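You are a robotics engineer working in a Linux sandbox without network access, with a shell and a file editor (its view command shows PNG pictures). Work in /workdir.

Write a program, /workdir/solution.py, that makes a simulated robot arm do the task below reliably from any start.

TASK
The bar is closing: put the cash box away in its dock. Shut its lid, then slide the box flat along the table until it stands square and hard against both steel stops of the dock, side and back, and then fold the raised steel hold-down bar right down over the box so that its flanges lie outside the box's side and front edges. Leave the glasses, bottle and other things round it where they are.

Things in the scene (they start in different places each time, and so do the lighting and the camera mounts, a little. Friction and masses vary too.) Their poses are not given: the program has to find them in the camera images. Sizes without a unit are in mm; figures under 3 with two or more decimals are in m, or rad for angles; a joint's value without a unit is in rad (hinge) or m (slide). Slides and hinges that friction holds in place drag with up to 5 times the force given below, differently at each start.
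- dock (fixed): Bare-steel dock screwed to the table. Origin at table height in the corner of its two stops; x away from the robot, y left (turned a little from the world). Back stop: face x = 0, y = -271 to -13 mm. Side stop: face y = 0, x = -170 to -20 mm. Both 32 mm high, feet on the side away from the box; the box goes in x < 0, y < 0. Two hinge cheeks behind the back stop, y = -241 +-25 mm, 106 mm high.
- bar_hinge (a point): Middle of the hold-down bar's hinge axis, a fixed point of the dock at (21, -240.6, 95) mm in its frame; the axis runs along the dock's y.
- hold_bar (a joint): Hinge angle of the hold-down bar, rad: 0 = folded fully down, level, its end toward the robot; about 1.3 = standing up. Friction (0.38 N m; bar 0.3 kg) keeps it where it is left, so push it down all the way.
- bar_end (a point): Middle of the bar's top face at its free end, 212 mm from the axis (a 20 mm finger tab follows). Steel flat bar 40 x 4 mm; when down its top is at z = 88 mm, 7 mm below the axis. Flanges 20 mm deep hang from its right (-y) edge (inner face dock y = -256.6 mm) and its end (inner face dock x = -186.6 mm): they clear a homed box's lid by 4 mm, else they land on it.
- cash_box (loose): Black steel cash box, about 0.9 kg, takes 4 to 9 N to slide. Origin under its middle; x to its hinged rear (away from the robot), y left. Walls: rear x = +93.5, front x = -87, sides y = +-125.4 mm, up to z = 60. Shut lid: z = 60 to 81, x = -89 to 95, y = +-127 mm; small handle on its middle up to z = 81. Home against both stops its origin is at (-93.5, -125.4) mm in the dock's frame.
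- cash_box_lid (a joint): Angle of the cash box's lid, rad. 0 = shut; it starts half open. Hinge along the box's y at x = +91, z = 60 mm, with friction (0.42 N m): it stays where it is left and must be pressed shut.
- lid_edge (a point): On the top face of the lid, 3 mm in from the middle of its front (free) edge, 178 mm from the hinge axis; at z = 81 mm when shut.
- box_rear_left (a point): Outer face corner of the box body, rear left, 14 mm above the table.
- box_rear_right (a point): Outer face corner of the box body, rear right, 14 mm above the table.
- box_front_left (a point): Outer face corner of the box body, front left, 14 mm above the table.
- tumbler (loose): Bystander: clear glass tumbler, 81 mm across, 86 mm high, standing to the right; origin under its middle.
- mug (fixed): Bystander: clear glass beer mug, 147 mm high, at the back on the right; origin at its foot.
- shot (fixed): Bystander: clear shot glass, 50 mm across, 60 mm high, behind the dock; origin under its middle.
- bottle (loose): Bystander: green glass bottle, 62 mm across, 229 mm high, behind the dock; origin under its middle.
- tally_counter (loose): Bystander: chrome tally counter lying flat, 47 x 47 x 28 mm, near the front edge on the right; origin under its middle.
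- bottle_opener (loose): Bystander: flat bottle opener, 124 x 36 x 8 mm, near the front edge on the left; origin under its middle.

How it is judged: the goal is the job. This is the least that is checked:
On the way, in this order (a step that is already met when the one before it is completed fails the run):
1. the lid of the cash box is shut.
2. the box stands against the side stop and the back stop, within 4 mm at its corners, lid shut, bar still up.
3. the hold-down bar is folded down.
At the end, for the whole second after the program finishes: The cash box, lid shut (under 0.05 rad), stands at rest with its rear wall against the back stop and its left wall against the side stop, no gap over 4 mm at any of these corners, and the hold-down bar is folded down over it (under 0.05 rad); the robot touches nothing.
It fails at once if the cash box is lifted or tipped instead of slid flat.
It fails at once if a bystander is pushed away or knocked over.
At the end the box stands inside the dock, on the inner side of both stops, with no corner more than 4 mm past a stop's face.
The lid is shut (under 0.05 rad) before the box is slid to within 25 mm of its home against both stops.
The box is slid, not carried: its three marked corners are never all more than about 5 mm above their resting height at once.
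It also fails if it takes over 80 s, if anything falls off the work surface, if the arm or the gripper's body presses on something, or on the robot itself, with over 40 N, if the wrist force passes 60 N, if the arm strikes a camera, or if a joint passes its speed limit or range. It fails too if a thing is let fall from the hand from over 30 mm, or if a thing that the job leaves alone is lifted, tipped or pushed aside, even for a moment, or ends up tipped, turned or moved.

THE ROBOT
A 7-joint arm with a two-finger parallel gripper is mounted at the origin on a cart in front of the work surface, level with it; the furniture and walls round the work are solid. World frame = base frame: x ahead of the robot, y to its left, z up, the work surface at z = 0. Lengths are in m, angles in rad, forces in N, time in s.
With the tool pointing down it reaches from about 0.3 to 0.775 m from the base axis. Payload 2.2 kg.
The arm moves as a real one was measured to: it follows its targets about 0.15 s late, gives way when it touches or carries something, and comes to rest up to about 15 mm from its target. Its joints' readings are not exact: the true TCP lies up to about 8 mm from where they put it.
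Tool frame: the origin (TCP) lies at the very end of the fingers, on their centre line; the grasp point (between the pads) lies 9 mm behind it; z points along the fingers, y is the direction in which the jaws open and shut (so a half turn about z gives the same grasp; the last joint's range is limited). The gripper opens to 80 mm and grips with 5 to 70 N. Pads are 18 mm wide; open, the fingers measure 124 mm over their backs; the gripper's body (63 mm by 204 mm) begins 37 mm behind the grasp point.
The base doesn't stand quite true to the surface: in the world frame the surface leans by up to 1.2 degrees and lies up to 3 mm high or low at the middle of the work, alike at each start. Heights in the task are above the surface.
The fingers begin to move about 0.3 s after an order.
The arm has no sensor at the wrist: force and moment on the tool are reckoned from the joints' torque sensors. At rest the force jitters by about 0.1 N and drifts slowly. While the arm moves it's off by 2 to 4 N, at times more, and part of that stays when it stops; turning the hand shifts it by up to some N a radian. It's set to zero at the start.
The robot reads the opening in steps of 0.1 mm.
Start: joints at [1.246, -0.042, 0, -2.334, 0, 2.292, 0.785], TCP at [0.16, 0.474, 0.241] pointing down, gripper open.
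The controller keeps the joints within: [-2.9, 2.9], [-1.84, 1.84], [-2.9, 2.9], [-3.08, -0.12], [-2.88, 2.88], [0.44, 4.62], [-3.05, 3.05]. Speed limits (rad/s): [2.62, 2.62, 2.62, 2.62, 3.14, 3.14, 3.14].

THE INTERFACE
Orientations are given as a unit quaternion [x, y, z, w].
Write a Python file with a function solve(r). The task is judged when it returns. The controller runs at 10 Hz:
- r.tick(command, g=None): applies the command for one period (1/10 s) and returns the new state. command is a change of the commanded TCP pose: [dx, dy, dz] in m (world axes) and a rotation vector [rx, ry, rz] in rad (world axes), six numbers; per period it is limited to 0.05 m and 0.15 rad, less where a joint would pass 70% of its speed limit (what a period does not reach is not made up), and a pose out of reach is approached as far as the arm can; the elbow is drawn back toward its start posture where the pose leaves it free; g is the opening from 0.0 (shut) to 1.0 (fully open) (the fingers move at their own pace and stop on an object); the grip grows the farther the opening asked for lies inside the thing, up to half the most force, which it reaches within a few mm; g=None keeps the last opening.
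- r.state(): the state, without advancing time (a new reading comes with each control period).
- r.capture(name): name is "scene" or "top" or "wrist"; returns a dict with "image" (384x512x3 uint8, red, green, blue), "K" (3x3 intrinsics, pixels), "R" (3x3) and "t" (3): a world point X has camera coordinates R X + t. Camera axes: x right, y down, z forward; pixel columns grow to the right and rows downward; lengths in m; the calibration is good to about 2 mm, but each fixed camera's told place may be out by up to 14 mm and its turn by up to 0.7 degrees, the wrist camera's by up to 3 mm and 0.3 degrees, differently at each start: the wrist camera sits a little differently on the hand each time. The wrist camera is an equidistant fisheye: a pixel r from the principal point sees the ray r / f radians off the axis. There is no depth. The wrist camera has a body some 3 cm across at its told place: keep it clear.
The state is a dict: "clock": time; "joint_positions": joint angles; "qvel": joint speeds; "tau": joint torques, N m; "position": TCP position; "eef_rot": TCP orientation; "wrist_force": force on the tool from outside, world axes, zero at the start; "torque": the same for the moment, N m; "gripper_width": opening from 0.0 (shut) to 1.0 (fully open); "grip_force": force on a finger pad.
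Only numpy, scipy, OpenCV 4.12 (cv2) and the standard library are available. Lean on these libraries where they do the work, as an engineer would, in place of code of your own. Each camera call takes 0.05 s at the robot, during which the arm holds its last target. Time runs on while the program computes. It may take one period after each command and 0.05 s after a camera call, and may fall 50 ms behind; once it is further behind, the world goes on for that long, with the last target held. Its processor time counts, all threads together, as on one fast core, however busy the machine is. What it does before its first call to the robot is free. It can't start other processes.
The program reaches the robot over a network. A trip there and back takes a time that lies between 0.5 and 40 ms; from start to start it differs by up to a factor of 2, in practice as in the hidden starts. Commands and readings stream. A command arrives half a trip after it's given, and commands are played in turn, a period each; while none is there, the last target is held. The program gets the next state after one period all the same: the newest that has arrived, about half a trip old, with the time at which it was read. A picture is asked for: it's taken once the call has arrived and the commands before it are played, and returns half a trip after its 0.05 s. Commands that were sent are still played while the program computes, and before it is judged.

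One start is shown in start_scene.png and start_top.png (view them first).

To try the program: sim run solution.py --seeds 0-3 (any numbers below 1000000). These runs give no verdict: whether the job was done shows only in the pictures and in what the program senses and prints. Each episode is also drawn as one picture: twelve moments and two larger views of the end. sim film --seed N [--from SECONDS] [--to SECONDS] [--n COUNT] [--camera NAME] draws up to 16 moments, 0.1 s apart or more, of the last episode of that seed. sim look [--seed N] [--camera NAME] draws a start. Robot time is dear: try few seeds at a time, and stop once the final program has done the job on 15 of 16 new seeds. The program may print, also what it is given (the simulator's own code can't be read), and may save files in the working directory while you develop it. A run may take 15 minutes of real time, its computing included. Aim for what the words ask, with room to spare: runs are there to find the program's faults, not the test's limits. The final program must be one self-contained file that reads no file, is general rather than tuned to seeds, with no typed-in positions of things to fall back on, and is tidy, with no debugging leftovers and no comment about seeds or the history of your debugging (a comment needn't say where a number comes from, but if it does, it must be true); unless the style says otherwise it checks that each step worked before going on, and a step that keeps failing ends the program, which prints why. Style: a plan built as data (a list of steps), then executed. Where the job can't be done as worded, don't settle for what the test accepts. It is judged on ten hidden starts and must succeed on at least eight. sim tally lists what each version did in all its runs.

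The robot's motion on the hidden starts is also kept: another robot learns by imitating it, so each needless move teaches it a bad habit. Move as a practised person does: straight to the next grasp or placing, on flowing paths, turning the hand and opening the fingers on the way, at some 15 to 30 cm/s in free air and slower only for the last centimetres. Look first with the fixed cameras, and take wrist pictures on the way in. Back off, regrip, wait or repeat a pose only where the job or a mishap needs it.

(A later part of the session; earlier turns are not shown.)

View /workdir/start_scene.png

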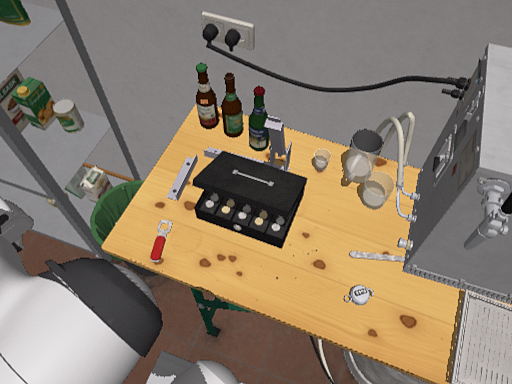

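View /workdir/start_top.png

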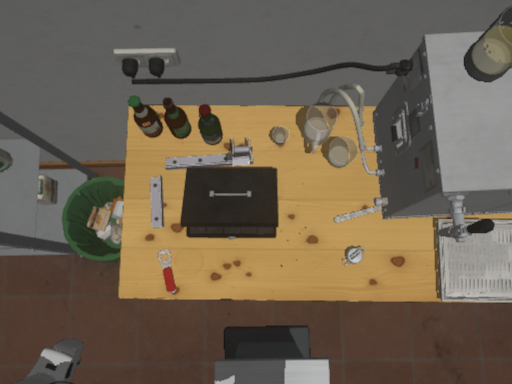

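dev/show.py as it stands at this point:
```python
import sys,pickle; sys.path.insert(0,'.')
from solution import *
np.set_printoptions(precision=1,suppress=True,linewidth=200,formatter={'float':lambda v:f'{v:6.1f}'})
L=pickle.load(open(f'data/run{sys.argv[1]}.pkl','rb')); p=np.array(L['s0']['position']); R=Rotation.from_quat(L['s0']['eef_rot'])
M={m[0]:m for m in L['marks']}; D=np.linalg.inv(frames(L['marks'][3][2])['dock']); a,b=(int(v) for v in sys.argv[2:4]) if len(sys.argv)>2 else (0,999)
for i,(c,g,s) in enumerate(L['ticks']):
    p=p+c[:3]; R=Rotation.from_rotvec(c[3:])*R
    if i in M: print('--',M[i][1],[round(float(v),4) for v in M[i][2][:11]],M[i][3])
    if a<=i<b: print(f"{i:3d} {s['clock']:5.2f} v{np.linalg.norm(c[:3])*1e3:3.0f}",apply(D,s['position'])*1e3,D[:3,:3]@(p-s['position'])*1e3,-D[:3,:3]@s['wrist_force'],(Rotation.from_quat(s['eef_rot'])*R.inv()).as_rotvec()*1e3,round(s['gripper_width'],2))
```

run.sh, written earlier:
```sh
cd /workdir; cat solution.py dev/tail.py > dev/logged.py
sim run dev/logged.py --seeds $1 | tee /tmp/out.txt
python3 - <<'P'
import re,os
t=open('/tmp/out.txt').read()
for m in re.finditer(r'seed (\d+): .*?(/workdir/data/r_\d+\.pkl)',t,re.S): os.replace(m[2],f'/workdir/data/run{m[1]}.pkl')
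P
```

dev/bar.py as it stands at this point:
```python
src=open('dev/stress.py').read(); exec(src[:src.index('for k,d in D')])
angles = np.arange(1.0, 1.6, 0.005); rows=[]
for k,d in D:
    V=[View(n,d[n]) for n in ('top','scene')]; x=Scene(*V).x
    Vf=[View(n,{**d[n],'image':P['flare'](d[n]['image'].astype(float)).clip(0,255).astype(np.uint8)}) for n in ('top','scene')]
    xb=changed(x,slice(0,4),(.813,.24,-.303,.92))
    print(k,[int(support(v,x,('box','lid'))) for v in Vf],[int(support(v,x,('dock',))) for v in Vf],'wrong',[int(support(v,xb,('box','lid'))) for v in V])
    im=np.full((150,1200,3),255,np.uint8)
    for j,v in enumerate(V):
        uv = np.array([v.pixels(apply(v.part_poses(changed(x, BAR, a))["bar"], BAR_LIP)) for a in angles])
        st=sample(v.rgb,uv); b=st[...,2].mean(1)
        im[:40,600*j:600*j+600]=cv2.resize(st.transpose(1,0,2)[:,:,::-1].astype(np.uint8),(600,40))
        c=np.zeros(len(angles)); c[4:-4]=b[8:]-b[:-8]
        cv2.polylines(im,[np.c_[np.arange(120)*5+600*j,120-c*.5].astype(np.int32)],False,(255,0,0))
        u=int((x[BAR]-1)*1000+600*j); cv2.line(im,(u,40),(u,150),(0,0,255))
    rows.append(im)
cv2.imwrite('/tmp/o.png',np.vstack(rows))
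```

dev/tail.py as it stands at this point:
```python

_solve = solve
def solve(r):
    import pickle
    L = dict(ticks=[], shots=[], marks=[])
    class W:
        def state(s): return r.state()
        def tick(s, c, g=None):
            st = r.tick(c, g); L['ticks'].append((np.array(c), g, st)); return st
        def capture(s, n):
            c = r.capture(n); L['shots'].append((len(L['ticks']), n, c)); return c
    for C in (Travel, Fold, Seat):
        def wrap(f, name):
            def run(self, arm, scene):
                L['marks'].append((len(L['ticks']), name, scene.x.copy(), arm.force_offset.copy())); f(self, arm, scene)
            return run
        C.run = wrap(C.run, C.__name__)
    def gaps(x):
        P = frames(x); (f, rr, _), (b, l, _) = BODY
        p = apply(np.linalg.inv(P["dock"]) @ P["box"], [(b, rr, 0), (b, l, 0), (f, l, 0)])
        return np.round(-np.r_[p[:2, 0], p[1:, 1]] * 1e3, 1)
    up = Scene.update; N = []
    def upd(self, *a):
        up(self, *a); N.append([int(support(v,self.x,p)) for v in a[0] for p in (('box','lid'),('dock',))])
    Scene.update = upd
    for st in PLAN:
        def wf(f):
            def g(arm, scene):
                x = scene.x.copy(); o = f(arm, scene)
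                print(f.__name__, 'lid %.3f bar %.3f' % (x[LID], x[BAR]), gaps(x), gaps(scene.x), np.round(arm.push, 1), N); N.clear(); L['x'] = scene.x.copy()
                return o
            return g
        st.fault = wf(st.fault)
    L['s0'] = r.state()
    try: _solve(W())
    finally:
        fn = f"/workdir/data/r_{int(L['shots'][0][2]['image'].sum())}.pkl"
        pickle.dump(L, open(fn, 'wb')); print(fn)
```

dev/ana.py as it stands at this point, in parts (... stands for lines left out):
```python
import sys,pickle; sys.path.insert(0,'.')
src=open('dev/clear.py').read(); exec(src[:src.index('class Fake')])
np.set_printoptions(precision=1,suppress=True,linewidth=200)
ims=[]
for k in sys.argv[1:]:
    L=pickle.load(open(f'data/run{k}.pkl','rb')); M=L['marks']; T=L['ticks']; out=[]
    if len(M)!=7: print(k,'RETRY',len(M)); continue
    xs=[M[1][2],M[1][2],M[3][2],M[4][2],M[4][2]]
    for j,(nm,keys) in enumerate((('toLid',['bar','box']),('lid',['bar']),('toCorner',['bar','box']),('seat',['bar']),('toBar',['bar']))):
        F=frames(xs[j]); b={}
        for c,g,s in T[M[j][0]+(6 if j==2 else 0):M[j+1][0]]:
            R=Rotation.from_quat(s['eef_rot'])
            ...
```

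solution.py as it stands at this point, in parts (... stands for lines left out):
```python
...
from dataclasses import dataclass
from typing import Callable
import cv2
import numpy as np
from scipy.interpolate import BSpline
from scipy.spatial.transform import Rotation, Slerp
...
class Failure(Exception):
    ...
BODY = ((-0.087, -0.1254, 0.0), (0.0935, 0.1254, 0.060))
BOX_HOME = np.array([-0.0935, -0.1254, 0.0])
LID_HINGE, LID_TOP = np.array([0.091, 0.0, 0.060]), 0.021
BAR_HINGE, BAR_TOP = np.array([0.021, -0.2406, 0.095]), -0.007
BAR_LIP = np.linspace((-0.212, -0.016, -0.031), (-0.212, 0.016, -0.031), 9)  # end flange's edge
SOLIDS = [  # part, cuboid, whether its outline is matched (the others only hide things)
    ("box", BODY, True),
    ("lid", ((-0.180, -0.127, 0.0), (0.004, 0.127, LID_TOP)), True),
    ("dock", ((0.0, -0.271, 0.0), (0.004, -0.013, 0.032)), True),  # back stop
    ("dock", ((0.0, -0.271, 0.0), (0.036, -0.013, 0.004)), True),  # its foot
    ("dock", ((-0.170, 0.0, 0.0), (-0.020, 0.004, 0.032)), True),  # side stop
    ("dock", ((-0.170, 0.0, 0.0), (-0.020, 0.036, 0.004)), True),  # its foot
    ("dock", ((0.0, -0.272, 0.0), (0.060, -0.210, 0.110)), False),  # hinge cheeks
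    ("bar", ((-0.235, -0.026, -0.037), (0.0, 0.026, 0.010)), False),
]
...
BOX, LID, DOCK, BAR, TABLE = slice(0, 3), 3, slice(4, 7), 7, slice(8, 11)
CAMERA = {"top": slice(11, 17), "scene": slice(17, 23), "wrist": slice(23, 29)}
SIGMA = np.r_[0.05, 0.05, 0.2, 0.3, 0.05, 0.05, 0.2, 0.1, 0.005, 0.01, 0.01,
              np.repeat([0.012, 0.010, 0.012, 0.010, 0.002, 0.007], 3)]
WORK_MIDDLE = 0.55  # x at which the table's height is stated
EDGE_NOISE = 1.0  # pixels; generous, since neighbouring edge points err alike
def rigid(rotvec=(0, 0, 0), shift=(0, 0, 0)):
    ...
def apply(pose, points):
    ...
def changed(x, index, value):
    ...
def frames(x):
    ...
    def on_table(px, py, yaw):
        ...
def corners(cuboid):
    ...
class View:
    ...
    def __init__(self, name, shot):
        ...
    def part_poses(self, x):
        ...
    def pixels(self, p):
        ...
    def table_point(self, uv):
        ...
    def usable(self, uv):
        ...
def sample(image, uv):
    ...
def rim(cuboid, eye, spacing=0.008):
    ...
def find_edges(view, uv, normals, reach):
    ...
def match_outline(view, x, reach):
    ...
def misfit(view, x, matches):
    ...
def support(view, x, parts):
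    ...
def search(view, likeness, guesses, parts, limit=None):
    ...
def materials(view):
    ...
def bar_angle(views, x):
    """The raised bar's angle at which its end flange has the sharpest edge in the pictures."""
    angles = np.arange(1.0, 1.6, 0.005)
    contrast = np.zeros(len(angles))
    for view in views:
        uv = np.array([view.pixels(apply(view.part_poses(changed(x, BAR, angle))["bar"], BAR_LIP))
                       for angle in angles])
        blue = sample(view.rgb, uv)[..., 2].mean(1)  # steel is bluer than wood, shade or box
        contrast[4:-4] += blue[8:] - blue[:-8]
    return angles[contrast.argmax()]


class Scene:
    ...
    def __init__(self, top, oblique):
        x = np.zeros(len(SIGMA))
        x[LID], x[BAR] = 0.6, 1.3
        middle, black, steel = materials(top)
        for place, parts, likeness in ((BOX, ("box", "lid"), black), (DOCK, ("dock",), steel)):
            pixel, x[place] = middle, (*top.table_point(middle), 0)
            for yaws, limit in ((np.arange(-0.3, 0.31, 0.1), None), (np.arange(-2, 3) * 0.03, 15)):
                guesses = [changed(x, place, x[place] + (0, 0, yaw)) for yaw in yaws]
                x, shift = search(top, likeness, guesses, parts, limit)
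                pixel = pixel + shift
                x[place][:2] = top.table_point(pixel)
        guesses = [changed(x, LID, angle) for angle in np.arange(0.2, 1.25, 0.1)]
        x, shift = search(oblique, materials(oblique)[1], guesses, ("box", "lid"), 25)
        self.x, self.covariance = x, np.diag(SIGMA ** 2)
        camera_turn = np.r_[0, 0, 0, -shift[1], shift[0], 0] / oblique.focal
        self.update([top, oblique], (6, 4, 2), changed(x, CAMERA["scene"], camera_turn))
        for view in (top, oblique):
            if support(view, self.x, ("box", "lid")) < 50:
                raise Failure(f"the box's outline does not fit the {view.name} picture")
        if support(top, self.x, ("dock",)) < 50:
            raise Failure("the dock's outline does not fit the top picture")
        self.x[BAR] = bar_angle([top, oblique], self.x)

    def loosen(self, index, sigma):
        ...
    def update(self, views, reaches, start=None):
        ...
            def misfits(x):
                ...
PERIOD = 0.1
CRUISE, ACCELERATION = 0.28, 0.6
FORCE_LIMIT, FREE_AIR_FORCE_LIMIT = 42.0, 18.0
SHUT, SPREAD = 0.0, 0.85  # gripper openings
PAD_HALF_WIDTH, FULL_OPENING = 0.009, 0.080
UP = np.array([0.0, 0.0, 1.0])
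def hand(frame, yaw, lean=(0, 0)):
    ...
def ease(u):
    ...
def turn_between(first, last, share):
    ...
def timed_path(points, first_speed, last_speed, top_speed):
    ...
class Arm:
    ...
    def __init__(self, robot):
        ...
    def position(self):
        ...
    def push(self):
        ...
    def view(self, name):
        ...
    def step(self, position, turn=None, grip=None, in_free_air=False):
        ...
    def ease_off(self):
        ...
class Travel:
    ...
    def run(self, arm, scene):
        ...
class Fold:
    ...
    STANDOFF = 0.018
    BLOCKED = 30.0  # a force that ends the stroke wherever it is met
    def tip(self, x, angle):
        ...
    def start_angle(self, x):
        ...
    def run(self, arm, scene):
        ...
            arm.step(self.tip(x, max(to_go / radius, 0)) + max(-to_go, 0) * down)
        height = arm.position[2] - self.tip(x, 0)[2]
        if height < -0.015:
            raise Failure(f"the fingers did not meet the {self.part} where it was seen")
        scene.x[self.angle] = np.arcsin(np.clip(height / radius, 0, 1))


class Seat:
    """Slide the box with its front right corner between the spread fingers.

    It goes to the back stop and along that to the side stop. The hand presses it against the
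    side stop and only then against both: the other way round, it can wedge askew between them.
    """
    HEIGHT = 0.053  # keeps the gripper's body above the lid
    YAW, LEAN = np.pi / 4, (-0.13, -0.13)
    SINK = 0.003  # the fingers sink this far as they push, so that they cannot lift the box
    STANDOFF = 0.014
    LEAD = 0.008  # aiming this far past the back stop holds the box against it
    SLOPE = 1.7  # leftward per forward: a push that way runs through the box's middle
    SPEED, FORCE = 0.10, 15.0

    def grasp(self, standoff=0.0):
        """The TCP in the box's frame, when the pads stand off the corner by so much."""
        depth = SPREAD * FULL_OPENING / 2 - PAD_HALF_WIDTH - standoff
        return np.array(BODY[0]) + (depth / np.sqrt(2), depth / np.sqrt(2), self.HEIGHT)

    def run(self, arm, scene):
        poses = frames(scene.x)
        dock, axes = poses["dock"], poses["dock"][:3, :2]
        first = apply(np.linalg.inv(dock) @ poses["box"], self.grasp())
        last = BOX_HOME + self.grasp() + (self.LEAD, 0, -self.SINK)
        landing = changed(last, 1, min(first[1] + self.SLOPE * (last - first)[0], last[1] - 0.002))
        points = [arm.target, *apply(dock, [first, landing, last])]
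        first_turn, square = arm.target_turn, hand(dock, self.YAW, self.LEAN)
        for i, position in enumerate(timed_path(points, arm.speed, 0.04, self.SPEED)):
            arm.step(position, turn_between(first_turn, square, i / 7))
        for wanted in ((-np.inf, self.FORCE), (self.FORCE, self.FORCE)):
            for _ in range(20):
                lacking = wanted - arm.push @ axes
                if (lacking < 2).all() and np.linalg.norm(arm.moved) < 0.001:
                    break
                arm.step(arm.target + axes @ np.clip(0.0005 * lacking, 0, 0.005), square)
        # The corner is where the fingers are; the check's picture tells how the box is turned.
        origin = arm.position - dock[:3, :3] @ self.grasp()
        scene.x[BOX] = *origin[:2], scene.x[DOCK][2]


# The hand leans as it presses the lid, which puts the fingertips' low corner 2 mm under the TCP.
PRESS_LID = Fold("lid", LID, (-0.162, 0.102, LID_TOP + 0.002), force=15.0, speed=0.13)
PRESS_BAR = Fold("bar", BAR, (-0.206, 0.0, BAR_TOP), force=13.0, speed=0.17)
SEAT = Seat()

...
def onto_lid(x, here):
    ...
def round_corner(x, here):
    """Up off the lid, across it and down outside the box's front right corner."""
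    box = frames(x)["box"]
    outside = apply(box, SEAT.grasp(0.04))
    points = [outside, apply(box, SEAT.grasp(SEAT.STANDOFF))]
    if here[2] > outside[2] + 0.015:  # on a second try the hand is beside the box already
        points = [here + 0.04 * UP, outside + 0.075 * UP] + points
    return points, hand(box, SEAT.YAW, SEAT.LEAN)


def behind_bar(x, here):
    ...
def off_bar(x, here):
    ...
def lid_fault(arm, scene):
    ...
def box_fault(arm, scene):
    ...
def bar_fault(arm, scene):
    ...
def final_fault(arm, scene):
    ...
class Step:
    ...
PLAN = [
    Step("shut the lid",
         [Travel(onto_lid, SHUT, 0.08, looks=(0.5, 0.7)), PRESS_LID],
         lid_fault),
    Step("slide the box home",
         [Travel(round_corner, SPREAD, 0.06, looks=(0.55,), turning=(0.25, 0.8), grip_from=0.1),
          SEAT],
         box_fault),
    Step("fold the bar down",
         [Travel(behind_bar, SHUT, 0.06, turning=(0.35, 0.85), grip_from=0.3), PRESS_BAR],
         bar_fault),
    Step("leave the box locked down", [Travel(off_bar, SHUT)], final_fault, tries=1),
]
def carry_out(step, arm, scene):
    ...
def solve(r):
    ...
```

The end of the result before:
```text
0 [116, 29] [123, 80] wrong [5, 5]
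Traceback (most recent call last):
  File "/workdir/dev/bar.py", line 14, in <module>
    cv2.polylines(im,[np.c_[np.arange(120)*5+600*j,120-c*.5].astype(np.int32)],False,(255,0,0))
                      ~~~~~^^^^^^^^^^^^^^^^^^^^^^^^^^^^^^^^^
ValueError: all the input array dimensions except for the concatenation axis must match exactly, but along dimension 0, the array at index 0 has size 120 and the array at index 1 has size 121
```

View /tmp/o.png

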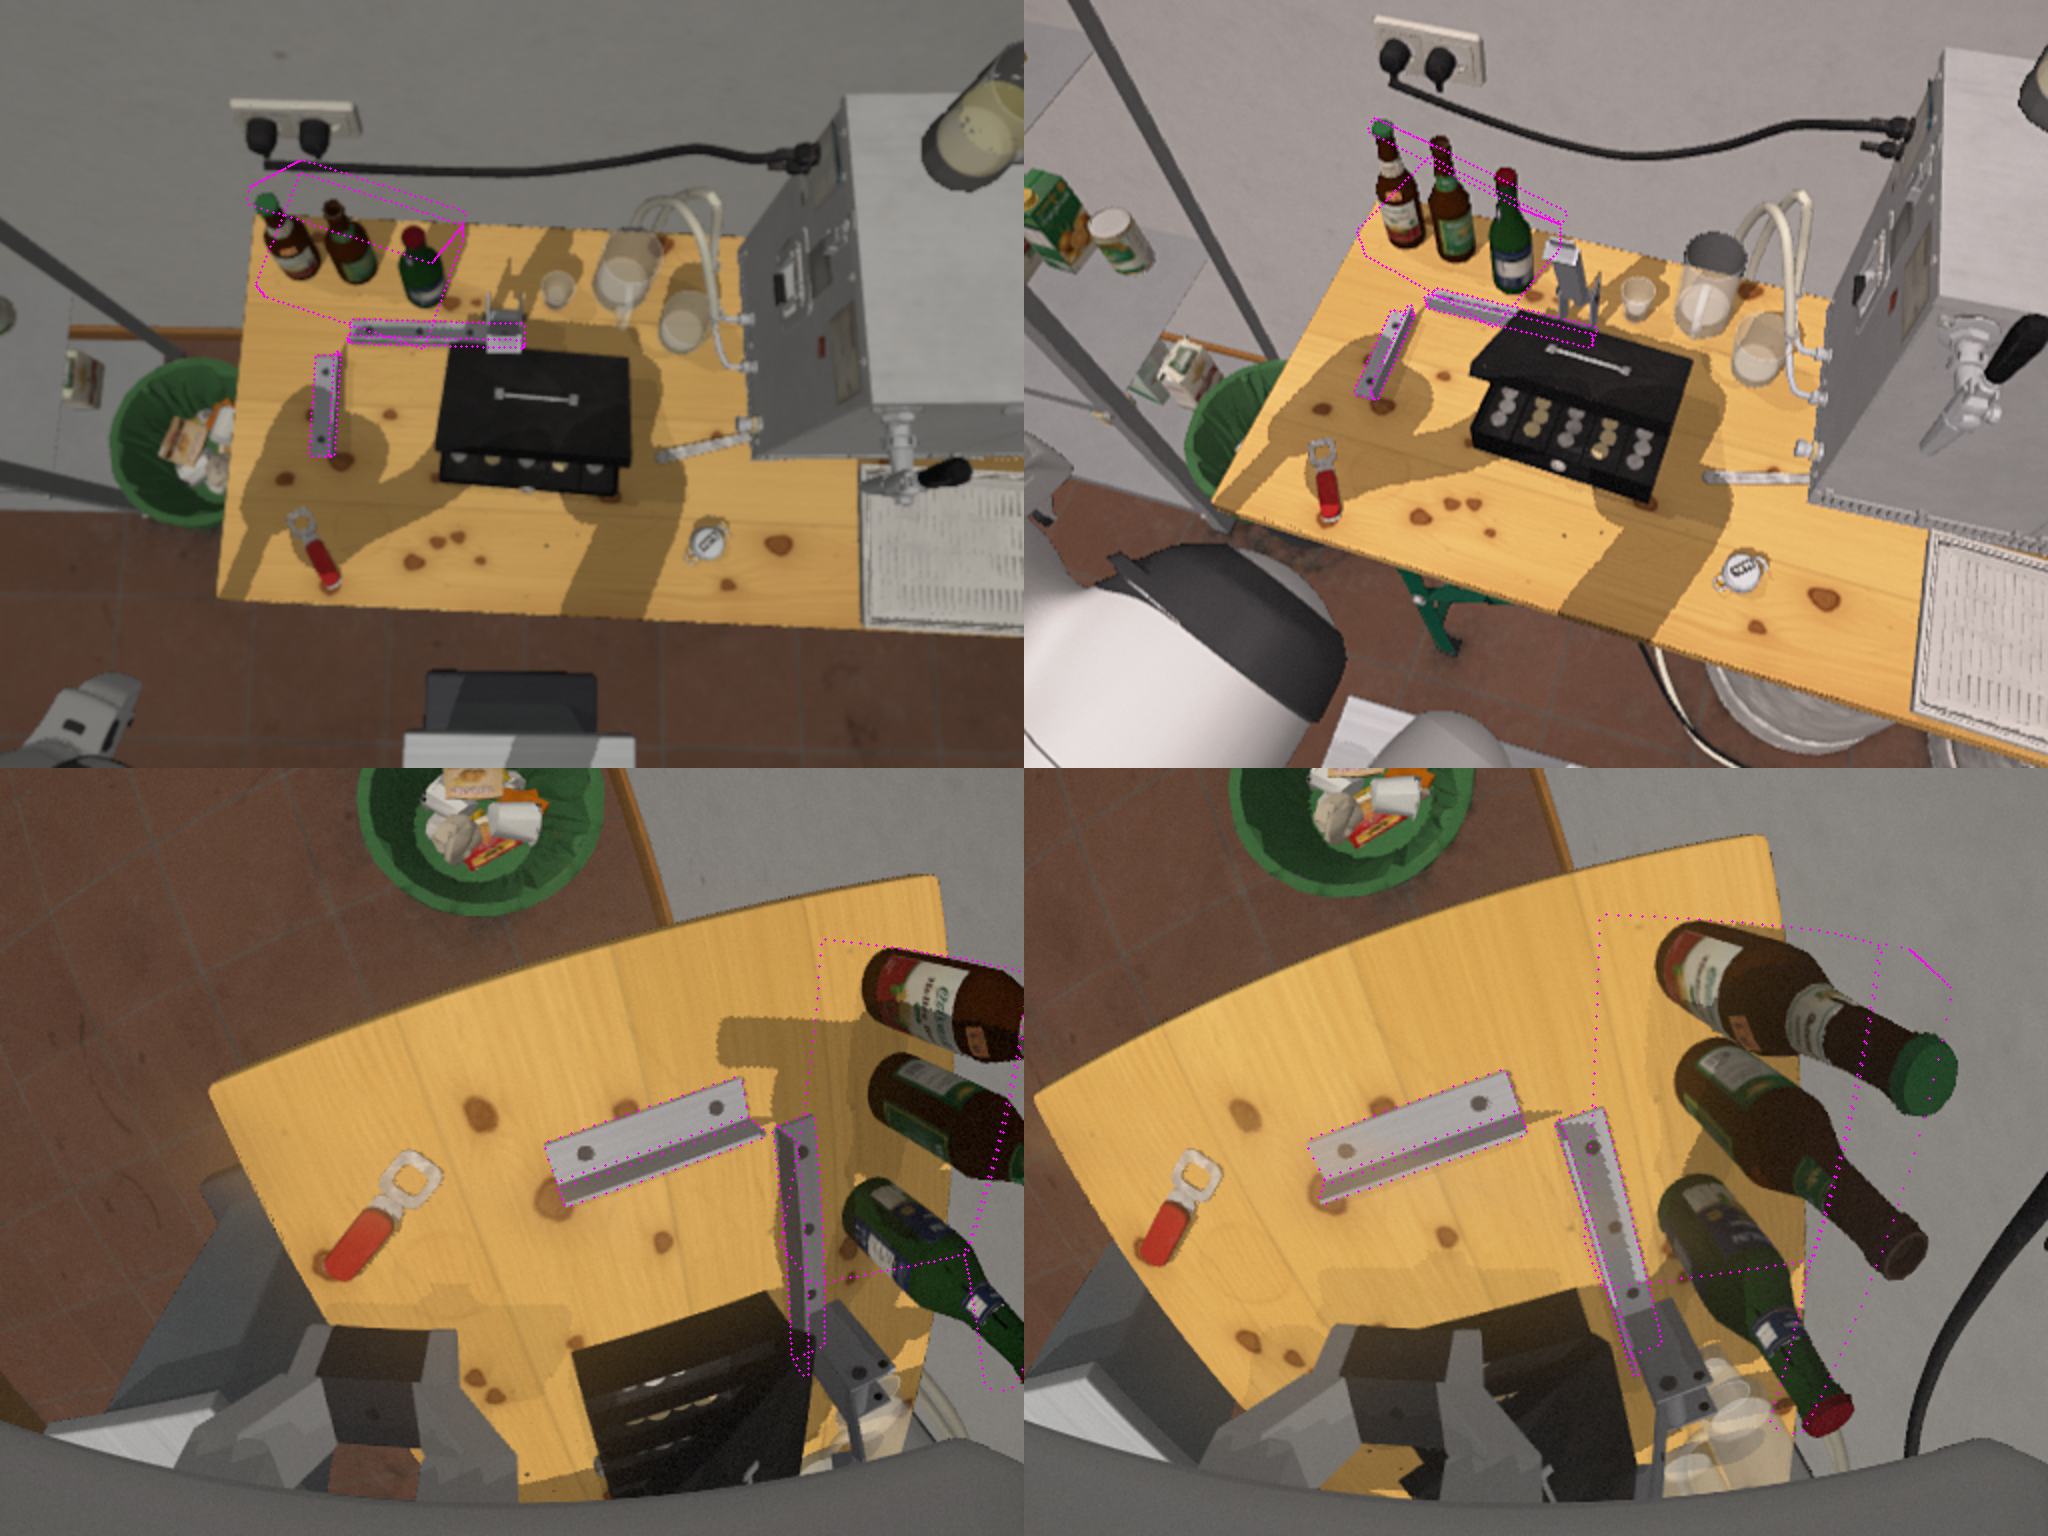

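```bash
cd /workdir; sed -i 's/np.arange(120)/np.arange(len(c))/' dev/bar.py; OMP_NUM_THREADS=1 python3 dev/bar.py
```

View /tmp/o.png

```text
0 [116, 29] [123, 80] wrong [5, 5]
1 [122, 115] [131, 115] wrong [2, 6]
2 [119, 105] [132, 106] wrong [3, 5]
3 [127, 113] [139, 114] wrong [3, 6]
4 [117, 44] [128, 112] wrong [1, 8]
5 [127, 107] [153, 118] wrong [4, 3]
6 [31, 65] [120, 107] wrong [3, 5]
7 [129, 30] [145, 81] wrong [1, 4]
bad106 [121, 114] [134, 124] wrong [8, 11]
run20 [111, 133] [147, 123] wrong [4, 7]
run21 [85, 93] [119, 83] wrong [3, 6]
run22 [121, 57] [149, 99] wrong [3, 4]
```

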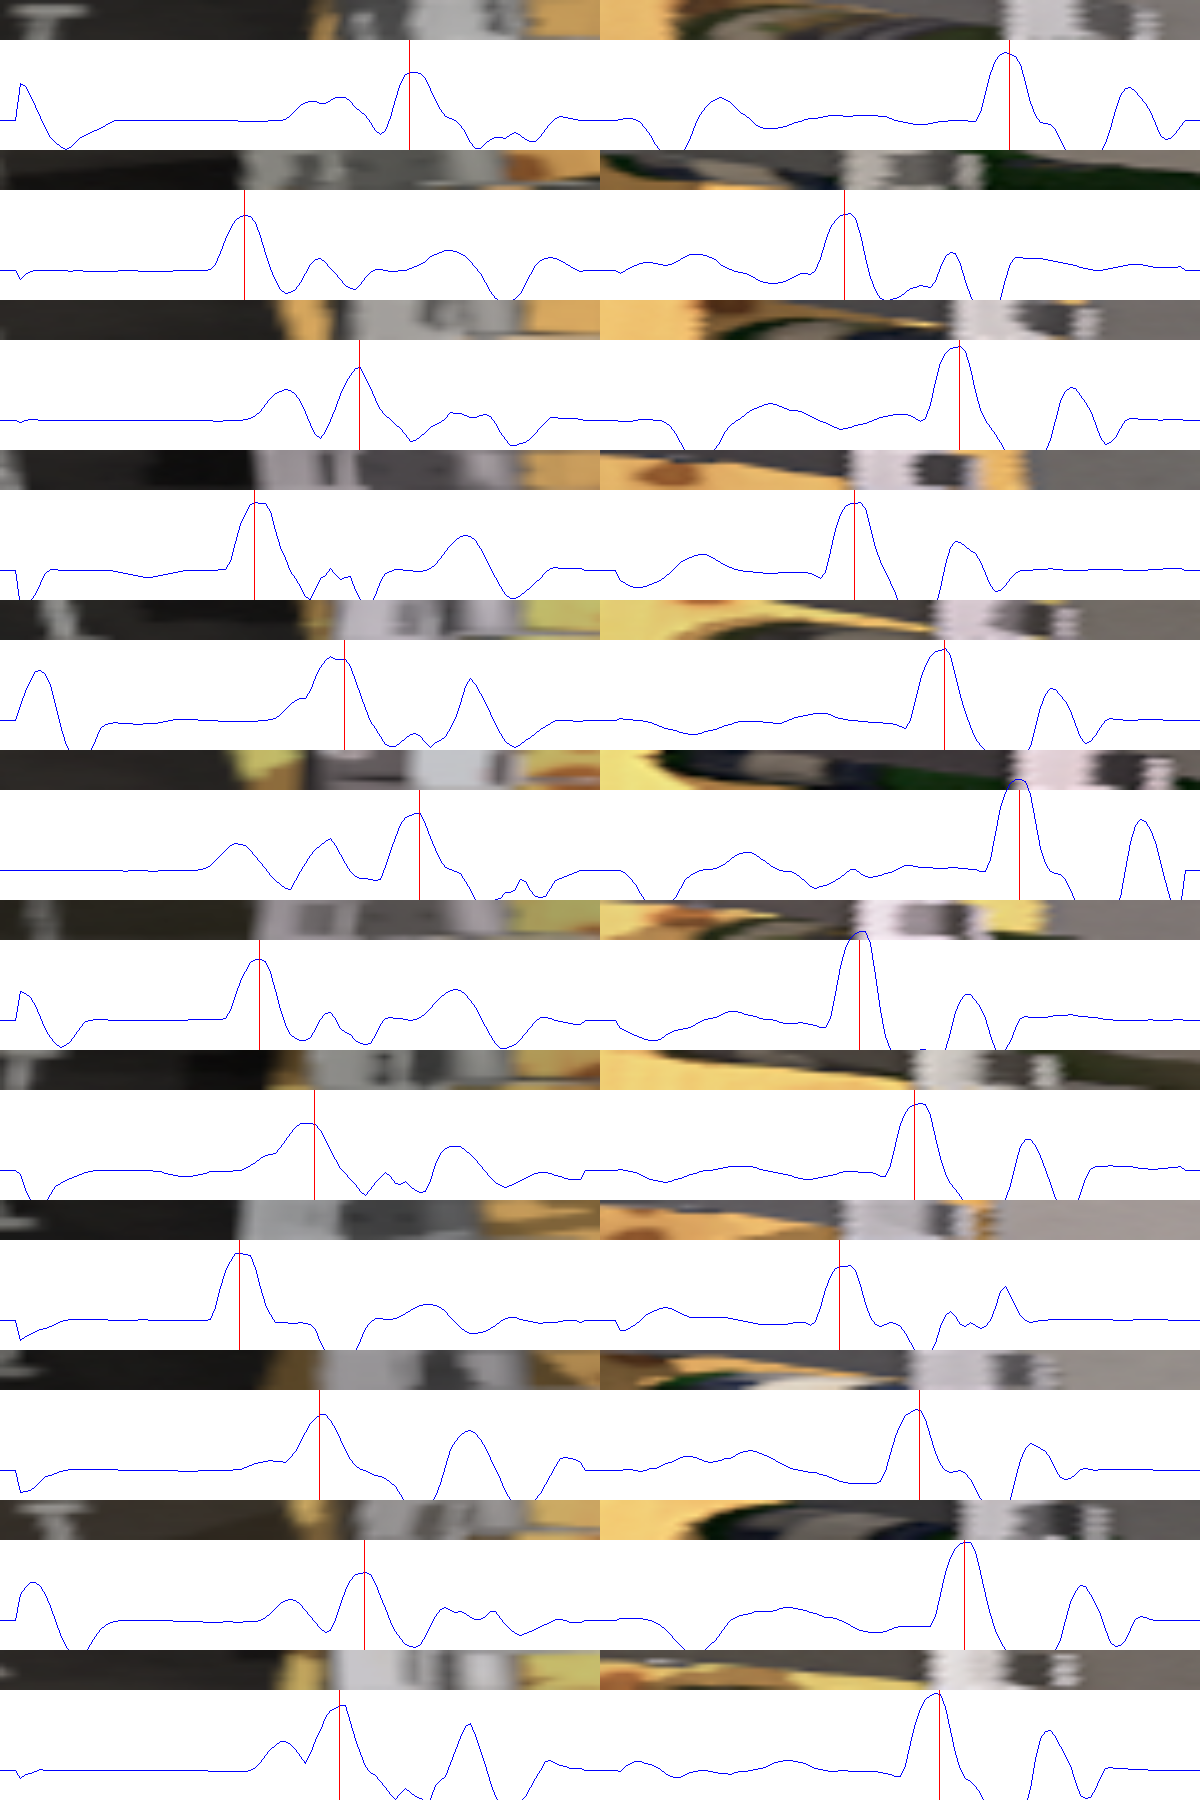

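```bash
cd /workdir; python3 - <<'E'
s=open('solution.py').read()
def rep(a,b):
    global s
    assert s.count(a)==1,a
    s=s.replace(a,b)
a=s.index("        for view in (top, oblique):\n"); b=s.index("        self.x[BAR] = bar_angle")
s=s[:a]+'''        for parts in (("box", "lid"), ("dock",)):
            if support(top, self.x, parts) + support(oblique, self.x, parts) < 60:
                raise Failure(f"the {parts[0]}'s outline does not fit the pictures")
'''+s[b:]
rep("has the sharpest edge in the pictures.","shows as an edge in all the pictures.")
rep("contrast = np.zeros(len(angles))","contrast = 1.0")
rep("contrast[4:-4] += blue[8:] - blue[:-8]","contrast = contrast * (blue[8:] - blue[:-8]).clip(1)")
rep("return angles[contrast.argmax()]","return angles[4:-4][contrast.argmax()]")
open('solution.py','w').write(s)
E
awk 'length>100' solution.py; OMP_NUM_THREADS=1 python3 dev/stress.py; bash dev/run.sh 101; bash dev/run.sh 106; python3 dev/ana.py 101 106; python3 dev/show.py 101 60 90
```

```text
0 [ 557.  103.  -40.  622.  701.  293.  -88. 1410.] [117, 123, 93, 80] sh1:1/0.15 sh3:1/0.14
1 [ 581.   91.   54.  617.  695.  356.   74. 1245.] [122, 131, 115, 115]
2 [ 552.   92. -156.  538.  696.  305.  -67. 1360.] [120, 132, 107, 106]
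3 [ 556.   34.  -53.  673.  689.  290.   16. 1255.] [127, 139, 115, 114]
4 [ 550.   64. -136.  718.  698.  315.  -71. 1345.] [121, 128, 109, 112]
5 [ 559.   80. -127.  468.  707.  336.  -35. 1420.] [129, 153, 112, 118]
6 [ 570.   73.  -47.  660.  697.  304.  -13. 1260.] [105, 120, 110, 107]
7 [ 553.  146.   21.  695.  697.  347.  -42. 1315.] [129, 145, 98, 81]
bad106 [ 580.  -14.  -68.  554.  706.  272.   -5. 1240.] [121, 134, 118, 124]
run20 [ 558.    6.  100.  663.  690.  300.    5. 1320.] [129, 147, 133, 123]
run21 [ 565.  141. -145.  743.  706.  326.  -67. 1365.] [116, 119, 97, 83]
run22 [ 558.   93.   86.  471.  687.  288.   21. 1340.] [123, 149, 109, 99]
seed 101: ran (17.64 s, 0.09 s of it while the program computed)
  peaks (forces smoothed over 0.04 s; joint_speed as a share of its limit): {'wrist_N': 23.18, 'joint_speed': 0.46}
  printed:
    lid_fault lid 0.004 bar 1.270 [44.5 37.8 77.4 72.6] [44.5 37.8 77.4 72.6] [  3.    1.  -16.3] [[123, 124, 101, 85], [87, 89], [73, 102]]
    box_fault lid 0.001 bar 1.270 [ 3.4  3.4 12.2 12.2] [ 0.1 26.3  1.1 20. ] [ 13.6  13.5 -11.7] [[43, 2], [38, 56]]
    Try 1 to slide the box home: the box's corners stand [ 0.1 26.3  1.1 20. ] mm off the stops.
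    box_fault lid -0.001 bar 1.270 [1.5 1.5 1.2 1.2] [0.  1.  0.8 1.5] [13.4 15.7 -8.9] [[10, 0], [46, 48]]
    bar_fault lid -0.001 bar 0.000 [0.  1.  0.8 1.5] [0.  1.  0.8 1.5] [  1.8  -0.4 -13.2] []
    final_fault lid -0.001 bar 0.000 [0.  1.  0.8 1.5] [0.  1.  0.8 1.5] [-0.2  0.4 -0.9] []
    Done: the cash box is shut, home in its dock and under the bar.
    /workdir/data/r_59086826.pkl
seed 101 drawn, picture: /workdir/pics/film_38_101.png
1 run
seed 106: ran (16.34 s, 0.12 s of it while the program computed)
  peaks (forces smoothed over 0.04 s; joint_speed as a share of its limit): {'wrist_N': 21.4, 'joint_speed': 0.46}
  printed:
    lid_fault lid 0.006 bar 1.240 [ 39.6  24.  167.7 156.4] [ 39.6  24.  167.7 156.4] [  4.7   0.5 -18.2] [[121, 134, 118, 124], [39, 117], [46, 122]]
    box_fault lid 0.000 bar 1.240 [3.8 3.8 0.  0. ] [1.2 0.7 1.5 1.2] [13.2 16.3 -6.3] [[35, 0], [36, 48]]
    bar_fault lid 0.000 bar 0.000 [1.2 0.7 1.5 1.2] [1.2 0.7 1.5 1.2] [  4.7  -0.9 -16.7] []
    final_fault lid 0.000 bar 0.000 [1.2 0.7 1.5 1.2] [1.2 0.7 1.5 1.2] [ 1.5 -0.6 -0.1] []
    Done: the cash box is shut, home in its dock and under the bar.
    /workdir/data/r_58746572.pkl
seed 106 drawn, picture: /workdir/pics/film_39_106.png
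1 run
101 RETRY 9
106 toLid:fing-box=27 toCorner:body-box=27 toCorner:fing-box=15 toBar:cam-bar=26 toBar:fing-bar=20
   box shift [-3.6  0.7 24.4] seat z 51.1 53.4 fz -8.0 -0.1 bar r 197.0 206.0 y 2.0 ticks [25 17 21 24 25 26  7]
-- Travel [0.5787, 0.1041, -0.0082, 0.7469, 0.7097, 0.307, 0.0218, 1.27, -0.0039, -0.0069, 0.0039] [   0.0    0.0    0.0]
-- Fold [0.5724, 0.0929, -0.018, 0.7521, 0.7053, 0.2943, 0.0085, 1.27, 0.0013, -0.0076, -0.0039] [  -0.6   -0.4    0.1]
-- Travel [0.5724, 0.0929, -0.018, 0.0, 0.7053, 0.2943, 0.0085, 1.27, 0.0013, -0.0076, -0.0039] [  -0.6   -0.4    0.1]
 60  6.49 v 16 [-239.2 -337.2   98.9] [   6.0    5.4  -26.7] [  -0.8    1.1   -1.4] [  -1.1   21.3    8.4] 0.85
 61  6.59 v 13 [-240.6 -333.3   87.1] [  11.7    5.8  -26.7] [  -0.7   -0.7   -1.3] [   5.9   19.1    1.5] 0.85
 62  6.69 v 11 [-240.3 -327.5   73.0] [  18.1    6.5  -18.7] [   0.1   -1.4   -1.3] [   4.3   19.1    0.7] 0.85
 63  6.79 v  9 [-235.2 -321.8   61.4] [  19.4    6.9   -8.4] [  -0.1   -2.6    0.8] [   0.9   19.2    2.9] 0.85
-- Seat [0.5689, 0.0966, 0.0162, 0.0006, 0.705, 0.2942, 0.0077, 1.27, 0.0017, -0.0089, -0.0033] [   0.2    1.1    0.4]
 64  6.89 v  9 [-226.7 -316.2   54.9] [  17.2    8.3   -2.0] [  -0.2   -0.7   -0.1] [  -0.3   16.5   13.2] 0.85
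 65  6.99 v 10 [-217.9 -310.7   53.2] [  14.5   10.2   -0.5] [   0.9   -1.1    0.2] [   2.5   10.7   21.2] 0.85
 66  7.09 v 10 [-210.8 -305.1   53.8] [  13.3   12.2   -1.4] [   1.0   -0.1    0.5] [   6.9    4.6   19.6] 0.85
 67  7.19 v 10 [-206.3 -300.5   53.7] [  14.6   15.2   -1.6] [   2.5    1.5    0.6] [   7.8    3.7   17.0] 0.85
 68  7.29 v 10 [-201.2 -294.1   53.8] [  15.2   16.5   -1.9] [   2.4    1.5    1.8] [   7.3    2.8   15.5] 0.85
 69  7.39 v 10 [-195.3 -285.8   53.6] [  15.0   15.9   -2.1] [   2.9    1.4    0.9] [   6.9    1.6   15.3] 0.85
 70  7.49 v 10 [-189.2 -277.4   53.5] [  14.5   15.2   -2.3] [   1.3    0.9    1.4] [   6.1   -0.3   15.0] 0.85
 71  7.59 v 10 [-183.2 -269.6   53.3] [  14.1   15.2   -2.5] [   2.5    1.4   -0.0] [   5.0   -2.5   13.7] 0.85
 72  7.69 v 10 [-177.3 -262.4   53.2] [  13.7   15.7   -2.7] [   1.0    1.5    0.6] [   3.6   -5.1   12.1] 0.85
 73  7.79 v 10 [-171.4 -255.2   53.0] [  13.3   16.4   -2.8] [   0.2    1.1   -1.6] [   2.3   -7.9   11.0] 0.85
 74  7.89 v  7 [-166.3 -247.7   52.6] [  11.5   14.6   -2.6] [   9.1    4.3  -10.9] [   1.2   -9.6   11.0] 0.85
 75  7.99 v  5 [-166.1 -246.1   52.5] [  11.3   17.8   -2.5] [  12.4    9.7  -10.3] [  -1.5   -7.3    5.8] 0.85
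 76  8.09 v  2 [-166.2 -245.7   52.5] [  11.3   19.6   -2.5] [  13.2   11.4  -11.5] [  -4.2   -5.6    4.0] 0.85
 77  8.19 v  1 [-166.2 -245.3   52.4] [  11.4   20.5   -2.4] [  13.4   12.5  -12.1] [  -6.5   -4.0    1.6] 0.85
-- Travel [0.6001, 0.1576, 0.1125, 0.0002, 0.7052, 0.2941, 0.0079, 1.27, 0.0017, -0.009, -0.0036] [   0.2    1.1    0.4]
 78  8.36 v  3 [-166.2 -244.8   52.5] [   9.8   17.2   -2.2] [  13.4   12.6  -12.1] [  -8.9   -2.4   -1.8] 0.85
 79  8.46 v 10 [-166.2 -244.8   52.5] [   5.1    8.9   -1.3] [  13.1   11.9  -12.1] [  -9.3   -2.3   -3.4] 0.85
 80  8.56 v 16 [-166.3 -245.2   52.3] [  -2.8   -4.4   -0.1] [   8.2    5.5  -10.5] [  -8.8   -2.1  -28.6] 0.85
 81  8.66 v 15 [-166.8 -246.2   52.0] [ -10.4  -16.6    0.7] [  -0.9   -1.5   -1.2] [  -4.5   -1.5  -66.8] 0.85
 82  8.82 v  8 [-171.9 -259.8   48.2] [  -9.2  -10.3    4.8] [  -0.3   -2.1   -0.2] [  -1.6    3.5  -70.8] 0.85
 83  8.92 v  6 [-174.6 -269.3   46.5] [  -1.7    2.8    6.9] [   0.4   -1.5   -1.5] [  -0.9    4.0  -56.2] 0.85
 84  9.02 v 10 [-174.7 -272.1   46.9] [   4.9   13.2    6.7] [  -0.9   -1.2   -1.4] [   0.2    0.9  -36.4] 0.85
-- Seat [0.6024, 0.16, 0.1151, -0.0009, 0.7072, 0.2958, 0.0084, 1.27, 0.0023, -0.0075, -0.0041] [   0.3    1.2    0.9]
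 85  9.12 v  9 [-172.5 -266.2   48.9] [   8.2   14.3    4.5] [  -0.5   -2.1   -1.2] [   1.1   -4.4  -18.2] 0.85
 86  9.22 v  9 [-167.9 -257.1   52.3] [   8.7   12.4    0.5] [   0.9   -2.9   -0.0] [   3.1  -13.8    6.7] 0.85
 87  9.32 v  9 [-163.2 -249.1   55.3] [   8.6   11.9   -3.9] [   5.2    5.3    1.7] [   2.9  -21.2   27.9] 0.85
 88  9.42 v  6 [-163.0 -247.9   54.9] [  10.6   16.2   -4.2] [   8.1    5.9   -4.8] [   0.6  -16.9   36.7] 0.85
 89  9.52 v  4 [-162.9 -246.0   54.9] [  10.4   18.3   -4.2] [   9.6    7.0   -4.2] [  -0.7  -12.9   89.8] 0.85
-- Travel [0.6142, 0.1685, 0.0123, -0.001, 0.7072, 0.2958, 0.0084, 1.27, 0.0023, -0.0076, -0.004] [   0.3    1.2    0.9]
-- Fold [0.6142, 0.1685, 0.0123, -0.001, 0.7072, 0.2958, 0.0084, 1.27, 0.0023, -0.0076, -0.004] [   1.8    0.8    0.4]
-- Travel [0.6142, 0.1685, 0.0123, -0.001, 0.7072, 0.2958, 0.0084, 0.0, 0.0023, -0.0076, -0.004] [   1.8    0.8    0.4]
```

```bash
cd /workdir; python3 - <<'E'
s=open('solution.py').read()
a=s.index("class Seat:"); b=s.index("        # The corner is where")
s=s[:a]+'''class Seat:
    """Slide the box with its front right corner between the spread fingers.

    It goes to the back stop and along that to the side stop. Skewed clockwise it squares itself,
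    but skewed the other way it can wedge between the stops. So the finger on the front wall is
    made to touch first, which turns the box clockwise, and the hand presses the box against the
    side stop before it presses against both.
    """
    HEIGHT = 0.053  # keeps the gripper's body above the lid
    YAW, LEAN = np.pi / 4, (-0.13, -0.13)
    STANDOFF = 0.014
    SIDE_PLAY = 0.004  # between the right wall and its finger, when the front finger touches
    LEAD = (0.006, 0.004, -0.002)  # aim past home, and sink a little so as not to lift the box
    SLOPE = 1.8  # leftward per forward
    SPEED, LIGHT_FORCE, FORCE = 0.10, 4.0, 15.0

    def grasp(self, standoff=0.0, side_play=0.0):
        """The TCP in the box's frame, when the pads stand off the corner by so much."""
        inset = (SPREAD * FULL_OPENING / 2 - PAD_HALF_WIDTH - standoff) / np.sqrt(2)
        return np.array(BODY[0]) + (inset, inset - side_play, self.HEIGHT)

    def run(self, arm, scene):
        poses = frames(scene.x)
        dock, axes = poses["dock"], poses["dock"][:3, :2]
        first = apply(np.linalg.inv(dock) @ poses["box"], self.grasp(0, self.SIDE_PLAY))
        last = BOX_HOME + self.grasp() + self.LEAD
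        landing = changed(last, 1, min(first[1] + self.SLOPE * (last - first)[0], last[1] - 0.002))
        points = [arm.target, *apply(dock, [first, landing, last])]
        first_turn, square = arm.target_turn, hand(dock, self.YAW, self.LEAN)
        for i, position in enumerate(timed_path(points, arm.speed, 0.04, self.SPEED)):
            arm.step(position, turn_between(first_turn, square, i / 7))
        for back_force in (self.LIGHT_FORCE, self.FORCE):
            for _ in range(20):
                lacking = (back_force, self.FORCE) - arm.push @ axes
                met = -5 < lacking[0] < 2 and lacking[1] < 2
                if met and np.linalg.norm(arm.moved) < 0.001:
                    break
                arm.step(arm.target + axes @ np.clip(0.0004 * lacking, -0.002, 0.005), square)
'''+s[b:]
s=s.replace('''    outside = apply(box, SEAT.grasp(0.04))
    points = [outside, apply(box, SEAT.grasp(SEAT.STANDOFF))]''','''    outside = apply(box, SEAT.grasp(0.04, SEAT.SIDE_PLAY))
    points = [outside, apply(box, SEAT.grasp(SEAT.STANDOFF, SEAT.SIDE_PLAY))]''')
open('solution.py','w').write(s)
t=open('dev/tail.py').read()
t=t.replace("L['ticks'].append((np.array(c), g, st)); return st","""L['ticks'].append((np.array(c), g, st))
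            if L['marks'][-1][1] == 'Seat' and (len(L['ticks']) - L['marks'][-1][0]) % 3 == 0: L.setdefault('push', []).append((len(L['ticks']), r.capture('top')))
            return st""")
open('dev/tail.py','w').write(t)
E
cat > dev/push.py <<'E'
import sys,pickle; sys.path.insert(0,'.')
from solution import *
np.set_printoptions(precision=0,suppress=True,linewidth=200)
for k in sys.argv[1:]:
    L=pickle.load(open(f'data/run{k}.pkl','rb')); x=L['marks'][3][2].copy(); D=frames(x)['dock']; o=[]
    for i,c in L['push']:
        S=Scene.__new__(Scene); p=L['ticks'][i-1][2]['position']-frames(x)['box'][:3,:3]@SEAT.grasp(); S.x=changed(x,slice(0,2),p[:2]); S.covariance=np.diag(changed(np.full(29,1e-10),BOX,(1e-4,1e-4,1e-2)))
        S.update([View('top',c)],(8,6,4,2)); x=S.x; r=(np.linalg.inv(D)@frames(x)['box'])[:2,3]-BOX_HOME[:2]
        o.append(f"({r[0]*1e3:.0f},{r[1]*1e3:.0f},{(x[2]-x[6]):+.3f})")
    print(k,*o)
E
awk 'length>100' solution.py; bash dev/run.sh 101; bash dev/run.sh 21-22; python3 dev/push.py 101 21 22; python3 dev/show.py 101 64 92
```

```text
seed 101: ran (17.37 s, 0.09 s of it while the program computed)
  peaks (forces smoothed over 0.04 s; joint_speed as a share of its limit): {'wrist_N': 22.88, 'joint_speed': 0.46}
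  printed:
    lid_fault lid 0.004 bar 1.270 [44.5 37.8 77.4 72.6] [44.5 37.8 77.4 72.6] [  3.    1.  -16.3] [[123, 124, 101, 85], [87, 89], [73, 102]]
    box_fault lid 0.001 bar 1.270 [ 0.2  0.2 -1.8 -1.8] [0.1 1.1 0.9 1.7] [14.6 15.8 -8.6] [[43, 2], [46, 49]]
    bar_fault lid 0.000 bar 0.001 [0.1 1.1 0.9 1.7] [0.1 1.1 0.9 1.7] [  1.7   0.4 -14. ] []
    final_fault lid 0.000 bar 0.001 [0.1 1.1 0.9 1.7] [0.1 1.1 0.9 1.7] [-0.7  0.4  0.1] []
    Done: the cash box is shut, home in its dock and under the bar.
    /workdir/data/r_59086826.pkl
seed 101 drawn, picture: /workdir/pics/film_40_101.png
1 run
seed 21: ran (16.4 s, 0.11 s of it while the program computed)
  peaks (forces smoothed over 0.04 s; joint_speed as a share of its limit): {'wrist_N': 21.56, 'joint_speed': 0.47}
  printed:
    lid_fault lid 0.002 bar 1.365 [45.3 26.1 75.9 62.1] [45.3 26.1 75.9 62.1] [  2.8   1.9 -17.7] [[112, 111, 97, 82], [89, 86], [72, 100]]
    box_fault lid 0.000 bar 1.365 [-0.1 -0.1  0.6  0.6] [0.5 0.2 1.1 1. ] [14.2 13.2 -5.9] [[40, 4], [61, 48]]
    bar_fault lid -0.000 bar 0.000 [0.5 0.2 1.1 1. ] [0.5 0.2 1.1 1. ] [ -0.1   2.3 -13.3] []
    final_fault lid -0.000 bar 0.000 [0.5 0.2 1.1 1. ] [0.5 0.2 1.1 1. ] [ 0.5  0.1 -0.6] []
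    Done: the cash box is shut, home in its dock and under the bar.
    /workdir/data/r_55803395.pkl
seed 22: ran (16.24 s, 0.07 s of it while the program computed)
  peaks (forces smoothed over 0.04 s; joint_speed as a share of its limit): {'wrist_N': 21.9, 'joint_speed': 0.48}
  printed:
    lid_fault lid 0.009 bar 1.340 [30.8 47.5 61.6 73.6] [30.8 47.5 61.6 73.6] [  2.8   1.4 -16.9] [[123, 149, 109, 99], [79, 86], [73, 98]]
    box_fault lid 0.001 bar 1.340 [ 2.4  2.4 -1.9 -1.9] [0.1 0.6 0.9 1.3] [14.3 14.6 -5.5] [[43, 3], [48, 48]]
    bar_fault lid 0.001 bar 0.006 [0.1 0.6 0.9 1.3] [0.1 0.6 0.9 1.3] [  3.1  -1.5 -13.7] []
    final_fault lid 0.001 bar 0.006 [0.1 0.6 0.9 1.3] [0.1 0.6 0.9 1.3] [ 1.1  0.9 -0.4] []
    Done: the cash box is shut, home in its dock and under the bar.
    /workdir/data/r_57409686.pkl
seed 21 drawn, picture: /workdir/pics/film_42_21.png
seed 22 drawn, picture: /workdir/pics/film_42_22.png
2 run
101 (-45,-73,+0.009) (-35,-54,+0.042) (-23,-26,+0.077) (-9,-7,+0.074) (-6,-5,+0.055) (-2,-2,+0.017) (-1,-1,+0.005) (-1,-1,+0.005) (-1,-1,+0.006)
21 (-38,-67,-0.045) (-27,-45,-0.007) (-13,-18,+0.039) (-3,-3,+0.024) (-0,-1,-0.000) (-0,-1,+0.001)
22 (-41,-67,+0.079) (-32,-45,+0.111) (-16,-18,+0.097) (-6,-5,+0.049) (-0,-1,+0.003) (-0,-1,+0.003) (-0,-1,+0.002)
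-- Travel [0.5787, 0.1041, -0.0082, 0.7469, 0.7097, 0.307, 0.0218, 1.27, -0.0039, -0.0069, 0.0039] [   0.0    0.0    0.0]
-- Fold [0.5724, 0.0929, -0.018, 0.7521, 0.7053, 0.2943, 0.0085, 1.27, 0.0013, -0.0076, -0.0039] [  -0.6   -0.4    0.1]
-- Travel [0.5724, 0.0929, -0.018, 0.0, 0.7053, 0.2943, 0.0085, 1.27, 0.0013, -0.0076, -0.0039] [  -0.6   -0.4    0.1]
-- Seat [0.569, 0.0965, 0.0159, 0.0005, 0.7051, 0.294, 0.008, 1.27, 0.0017, -0.0091, -0.0036] [   0.2    1.1    0.5]
 64  6.89 v 10 [-226.9 -319.9   55.0] [  17.4    8.8   -2.0] [  -0.2   -0.7   -0.1] [  -0.2   16.6   13.1] 0.85
 65  6.99 v 10 [-218.1 -314.2   53.2] [  14.6   11.2   -0.4] [   0.9   -1.1    0.1] [   2.7   10.9   21.2] 0.85
 66  7.09 v 10 [-210.4 -307.5   54.1] [  12.6   12.7   -1.5] [   0.0   -1.6   -0.8] [   7.7    3.8   21.4] 0.85
 67  7.26 v 10 [-203.5 -298.8   54.2] [  11.4   12.3   -1.7] [   2.4    1.4   -0.5] [   8.9    3.0   15.4] 0.85
 68  7.36 v 10 [-200.4 -294.9   54.3] [  13.8   16.9   -2.1] [   3.5    2.2    0.9] [   7.9    2.5   14.5] 0.85
 69  7.46 v 10 [-196.0 -288.0   54.2] [  14.7   18.5   -2.3] [   2.2    1.7    2.1] [   7.1    2.3   14.2] 0.85
 70  7.62 v 10 [-187.4 -273.6   54.0] [  11.5   12.6   -2.2] [   2.9    1.3    0.0] [   7.0    0.3   13.9] 0.85
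 71  7.72 v 10 [-183.2 -267.9   54.0] [  12.7   15.4   -2.4] [   0.9    1.4    0.6] [   6.1   -1.4   13.3] 0.85
 72  7.82 v 10 [-178.8 -262.0   53.9] [  13.6   18.0   -2.6] [   0.7    1.6   -1.1] [   4.2   -2.9   12.4] 0.85
 73  7.97 v 10 [-171.1 -249.2   53.7] [  11.1   13.8   -2.5] [   0.9    1.0   -1.0] [   3.1   -6.3   13.5] 0.85
 74  8.07 v  7 [-167.2 -243.2   53.6] [  10.4   14.1   -2.6] [   6.2    8.6   -3.6] [   2.2   -8.5   13.7] 0.85
 75  8.18 v  2 [-165.3 -241.4   53.4] [   7.5   14.4   -2.4] [   8.0    7.2   -6.6] [   0.3   -7.9    6.4] 0.85
 76  8.34 v  3 [-165.3 -239.9   53.4] [   5.8   15.6   -2.4] [   8.0    8.6   -5.7] [  -2.1   -5.6   -0.9] 0.85
 77  8.44 v  3 [-165.3 -239.5   53.4] [   4.1   17.4   -2.4] [   7.7    9.3   -5.8] [  -3.0   -5.1   -2.1] 0.85
 78  8.54 v  2 [-165.4 -238.3   53.4] [   2.7   18.0   -2.4] [   5.7    9.7   -5.8] [  -3.0   -3.9   -5.1] 0.85
 79  8.71 v  2 [-165.7 -235.4   53.4] [   2.2   16.8   -2.4] [   5.0   10.2   -5.2] [  -2.6   -2.2   -7.4] 0.85
 80  8.81 v  2 [-165.8 -234.1   53.4] [   1.8   17.1   -2.4] [   5.1   10.2   -5.2] [  -2.6   -1.6   -7.5] 0.85
 81  8.91 v  2 [-165.9 -233.2   53.4] [   1.4   17.7   -2.4] [   4.6   10.5   -5.4] [  -3.3   -0.9   -7.9] 0.85
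 82  9.07 v  1 [-166.2 -231.7   53.4] [   1.3   17.5   -2.4] [   4.2   11.1   -6.9] [  -4.2    0.4   -8.9] 0.85
 83  9.17 v  1 [-166.1 -231.6   53.4] [   1.1   18.5   -2.4] [   4.3   11.8   -6.9] [  -5.1    0.7  -10.1] 0.85
 84  9.27 v  1 [-166.1 -231.5   53.4] [   0.9   19.3   -2.4] [   4.3   12.3   -6.4] [  -6.4    1.3  -11.5] 0.85
 85  9.43 v  4 [-166.1 -231.4   53.3] [   5.1   19.9   -2.3] [   4.3   12.4   -6.0] [  -8.2    2.0  -13.1] 0.85
 86  9.53 v  4 [-166.1 -231.4   53.4] [   9.3   20.5   -2.4] [   4.8   12.6   -6.0] [  -9.5    2.3  -13.2] 0.85
 87  9.62 v  4 [-165.9 -231.4   53.5] [  13.1   21.1   -2.5] [   7.1   13.1   -5.2] [ -11.3    2.6  -14.0] 0.85
 88  9.78 v  3 [-165.5 -231.4   53.5] [  15.8   21.4   -2.5] [  10.6   13.2   -6.8] [ -13.5    3.2  -17.0] 0.85
 89  9.88 v  2 [-165.3 -231.4   53.5] [  17.2   21.6   -2.5] [  12.2   13.2   -6.2] [ -14.4    3.4  -18.2] 0.85
 90  9.98 v  1 [-164.3 -231.3   53.2] [  17.2   21.9   -2.2] [  12.0   14.0   -6.8] [ -15.2    3.2  -19.3] 0.85
 91 10.15 v  1 [-163.1 -231.3   52.7] [  17.1   21.9   -1.7] [  14.4   14.6   -9.3] [ -16.1    3.0  -18.6] 0.85
-- Travel [0.6122, 0.1667, 0.0124, 0.0003, 0.7053, 0.2941, 0.0081, 1.27, 0.0018, -0.0089, -0.0036] [   0.2    1.1    0.5]
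-- Fold [0.6122, 0.1667, 0.0124, 0.0003, 0.7053, 0.2941, 0.0081, 1.27, 0.0018, -0.0089, -0.0036] [   2.1    0.9    0.6]
-- Travel [0.6122, 0.1667, 0.0124, 0.0003, 0.7053, 0.2941, 0.0081, 0.0006, 0.0018, -0.0089, -0.0036] [   2.1    0.9    0.6]
```

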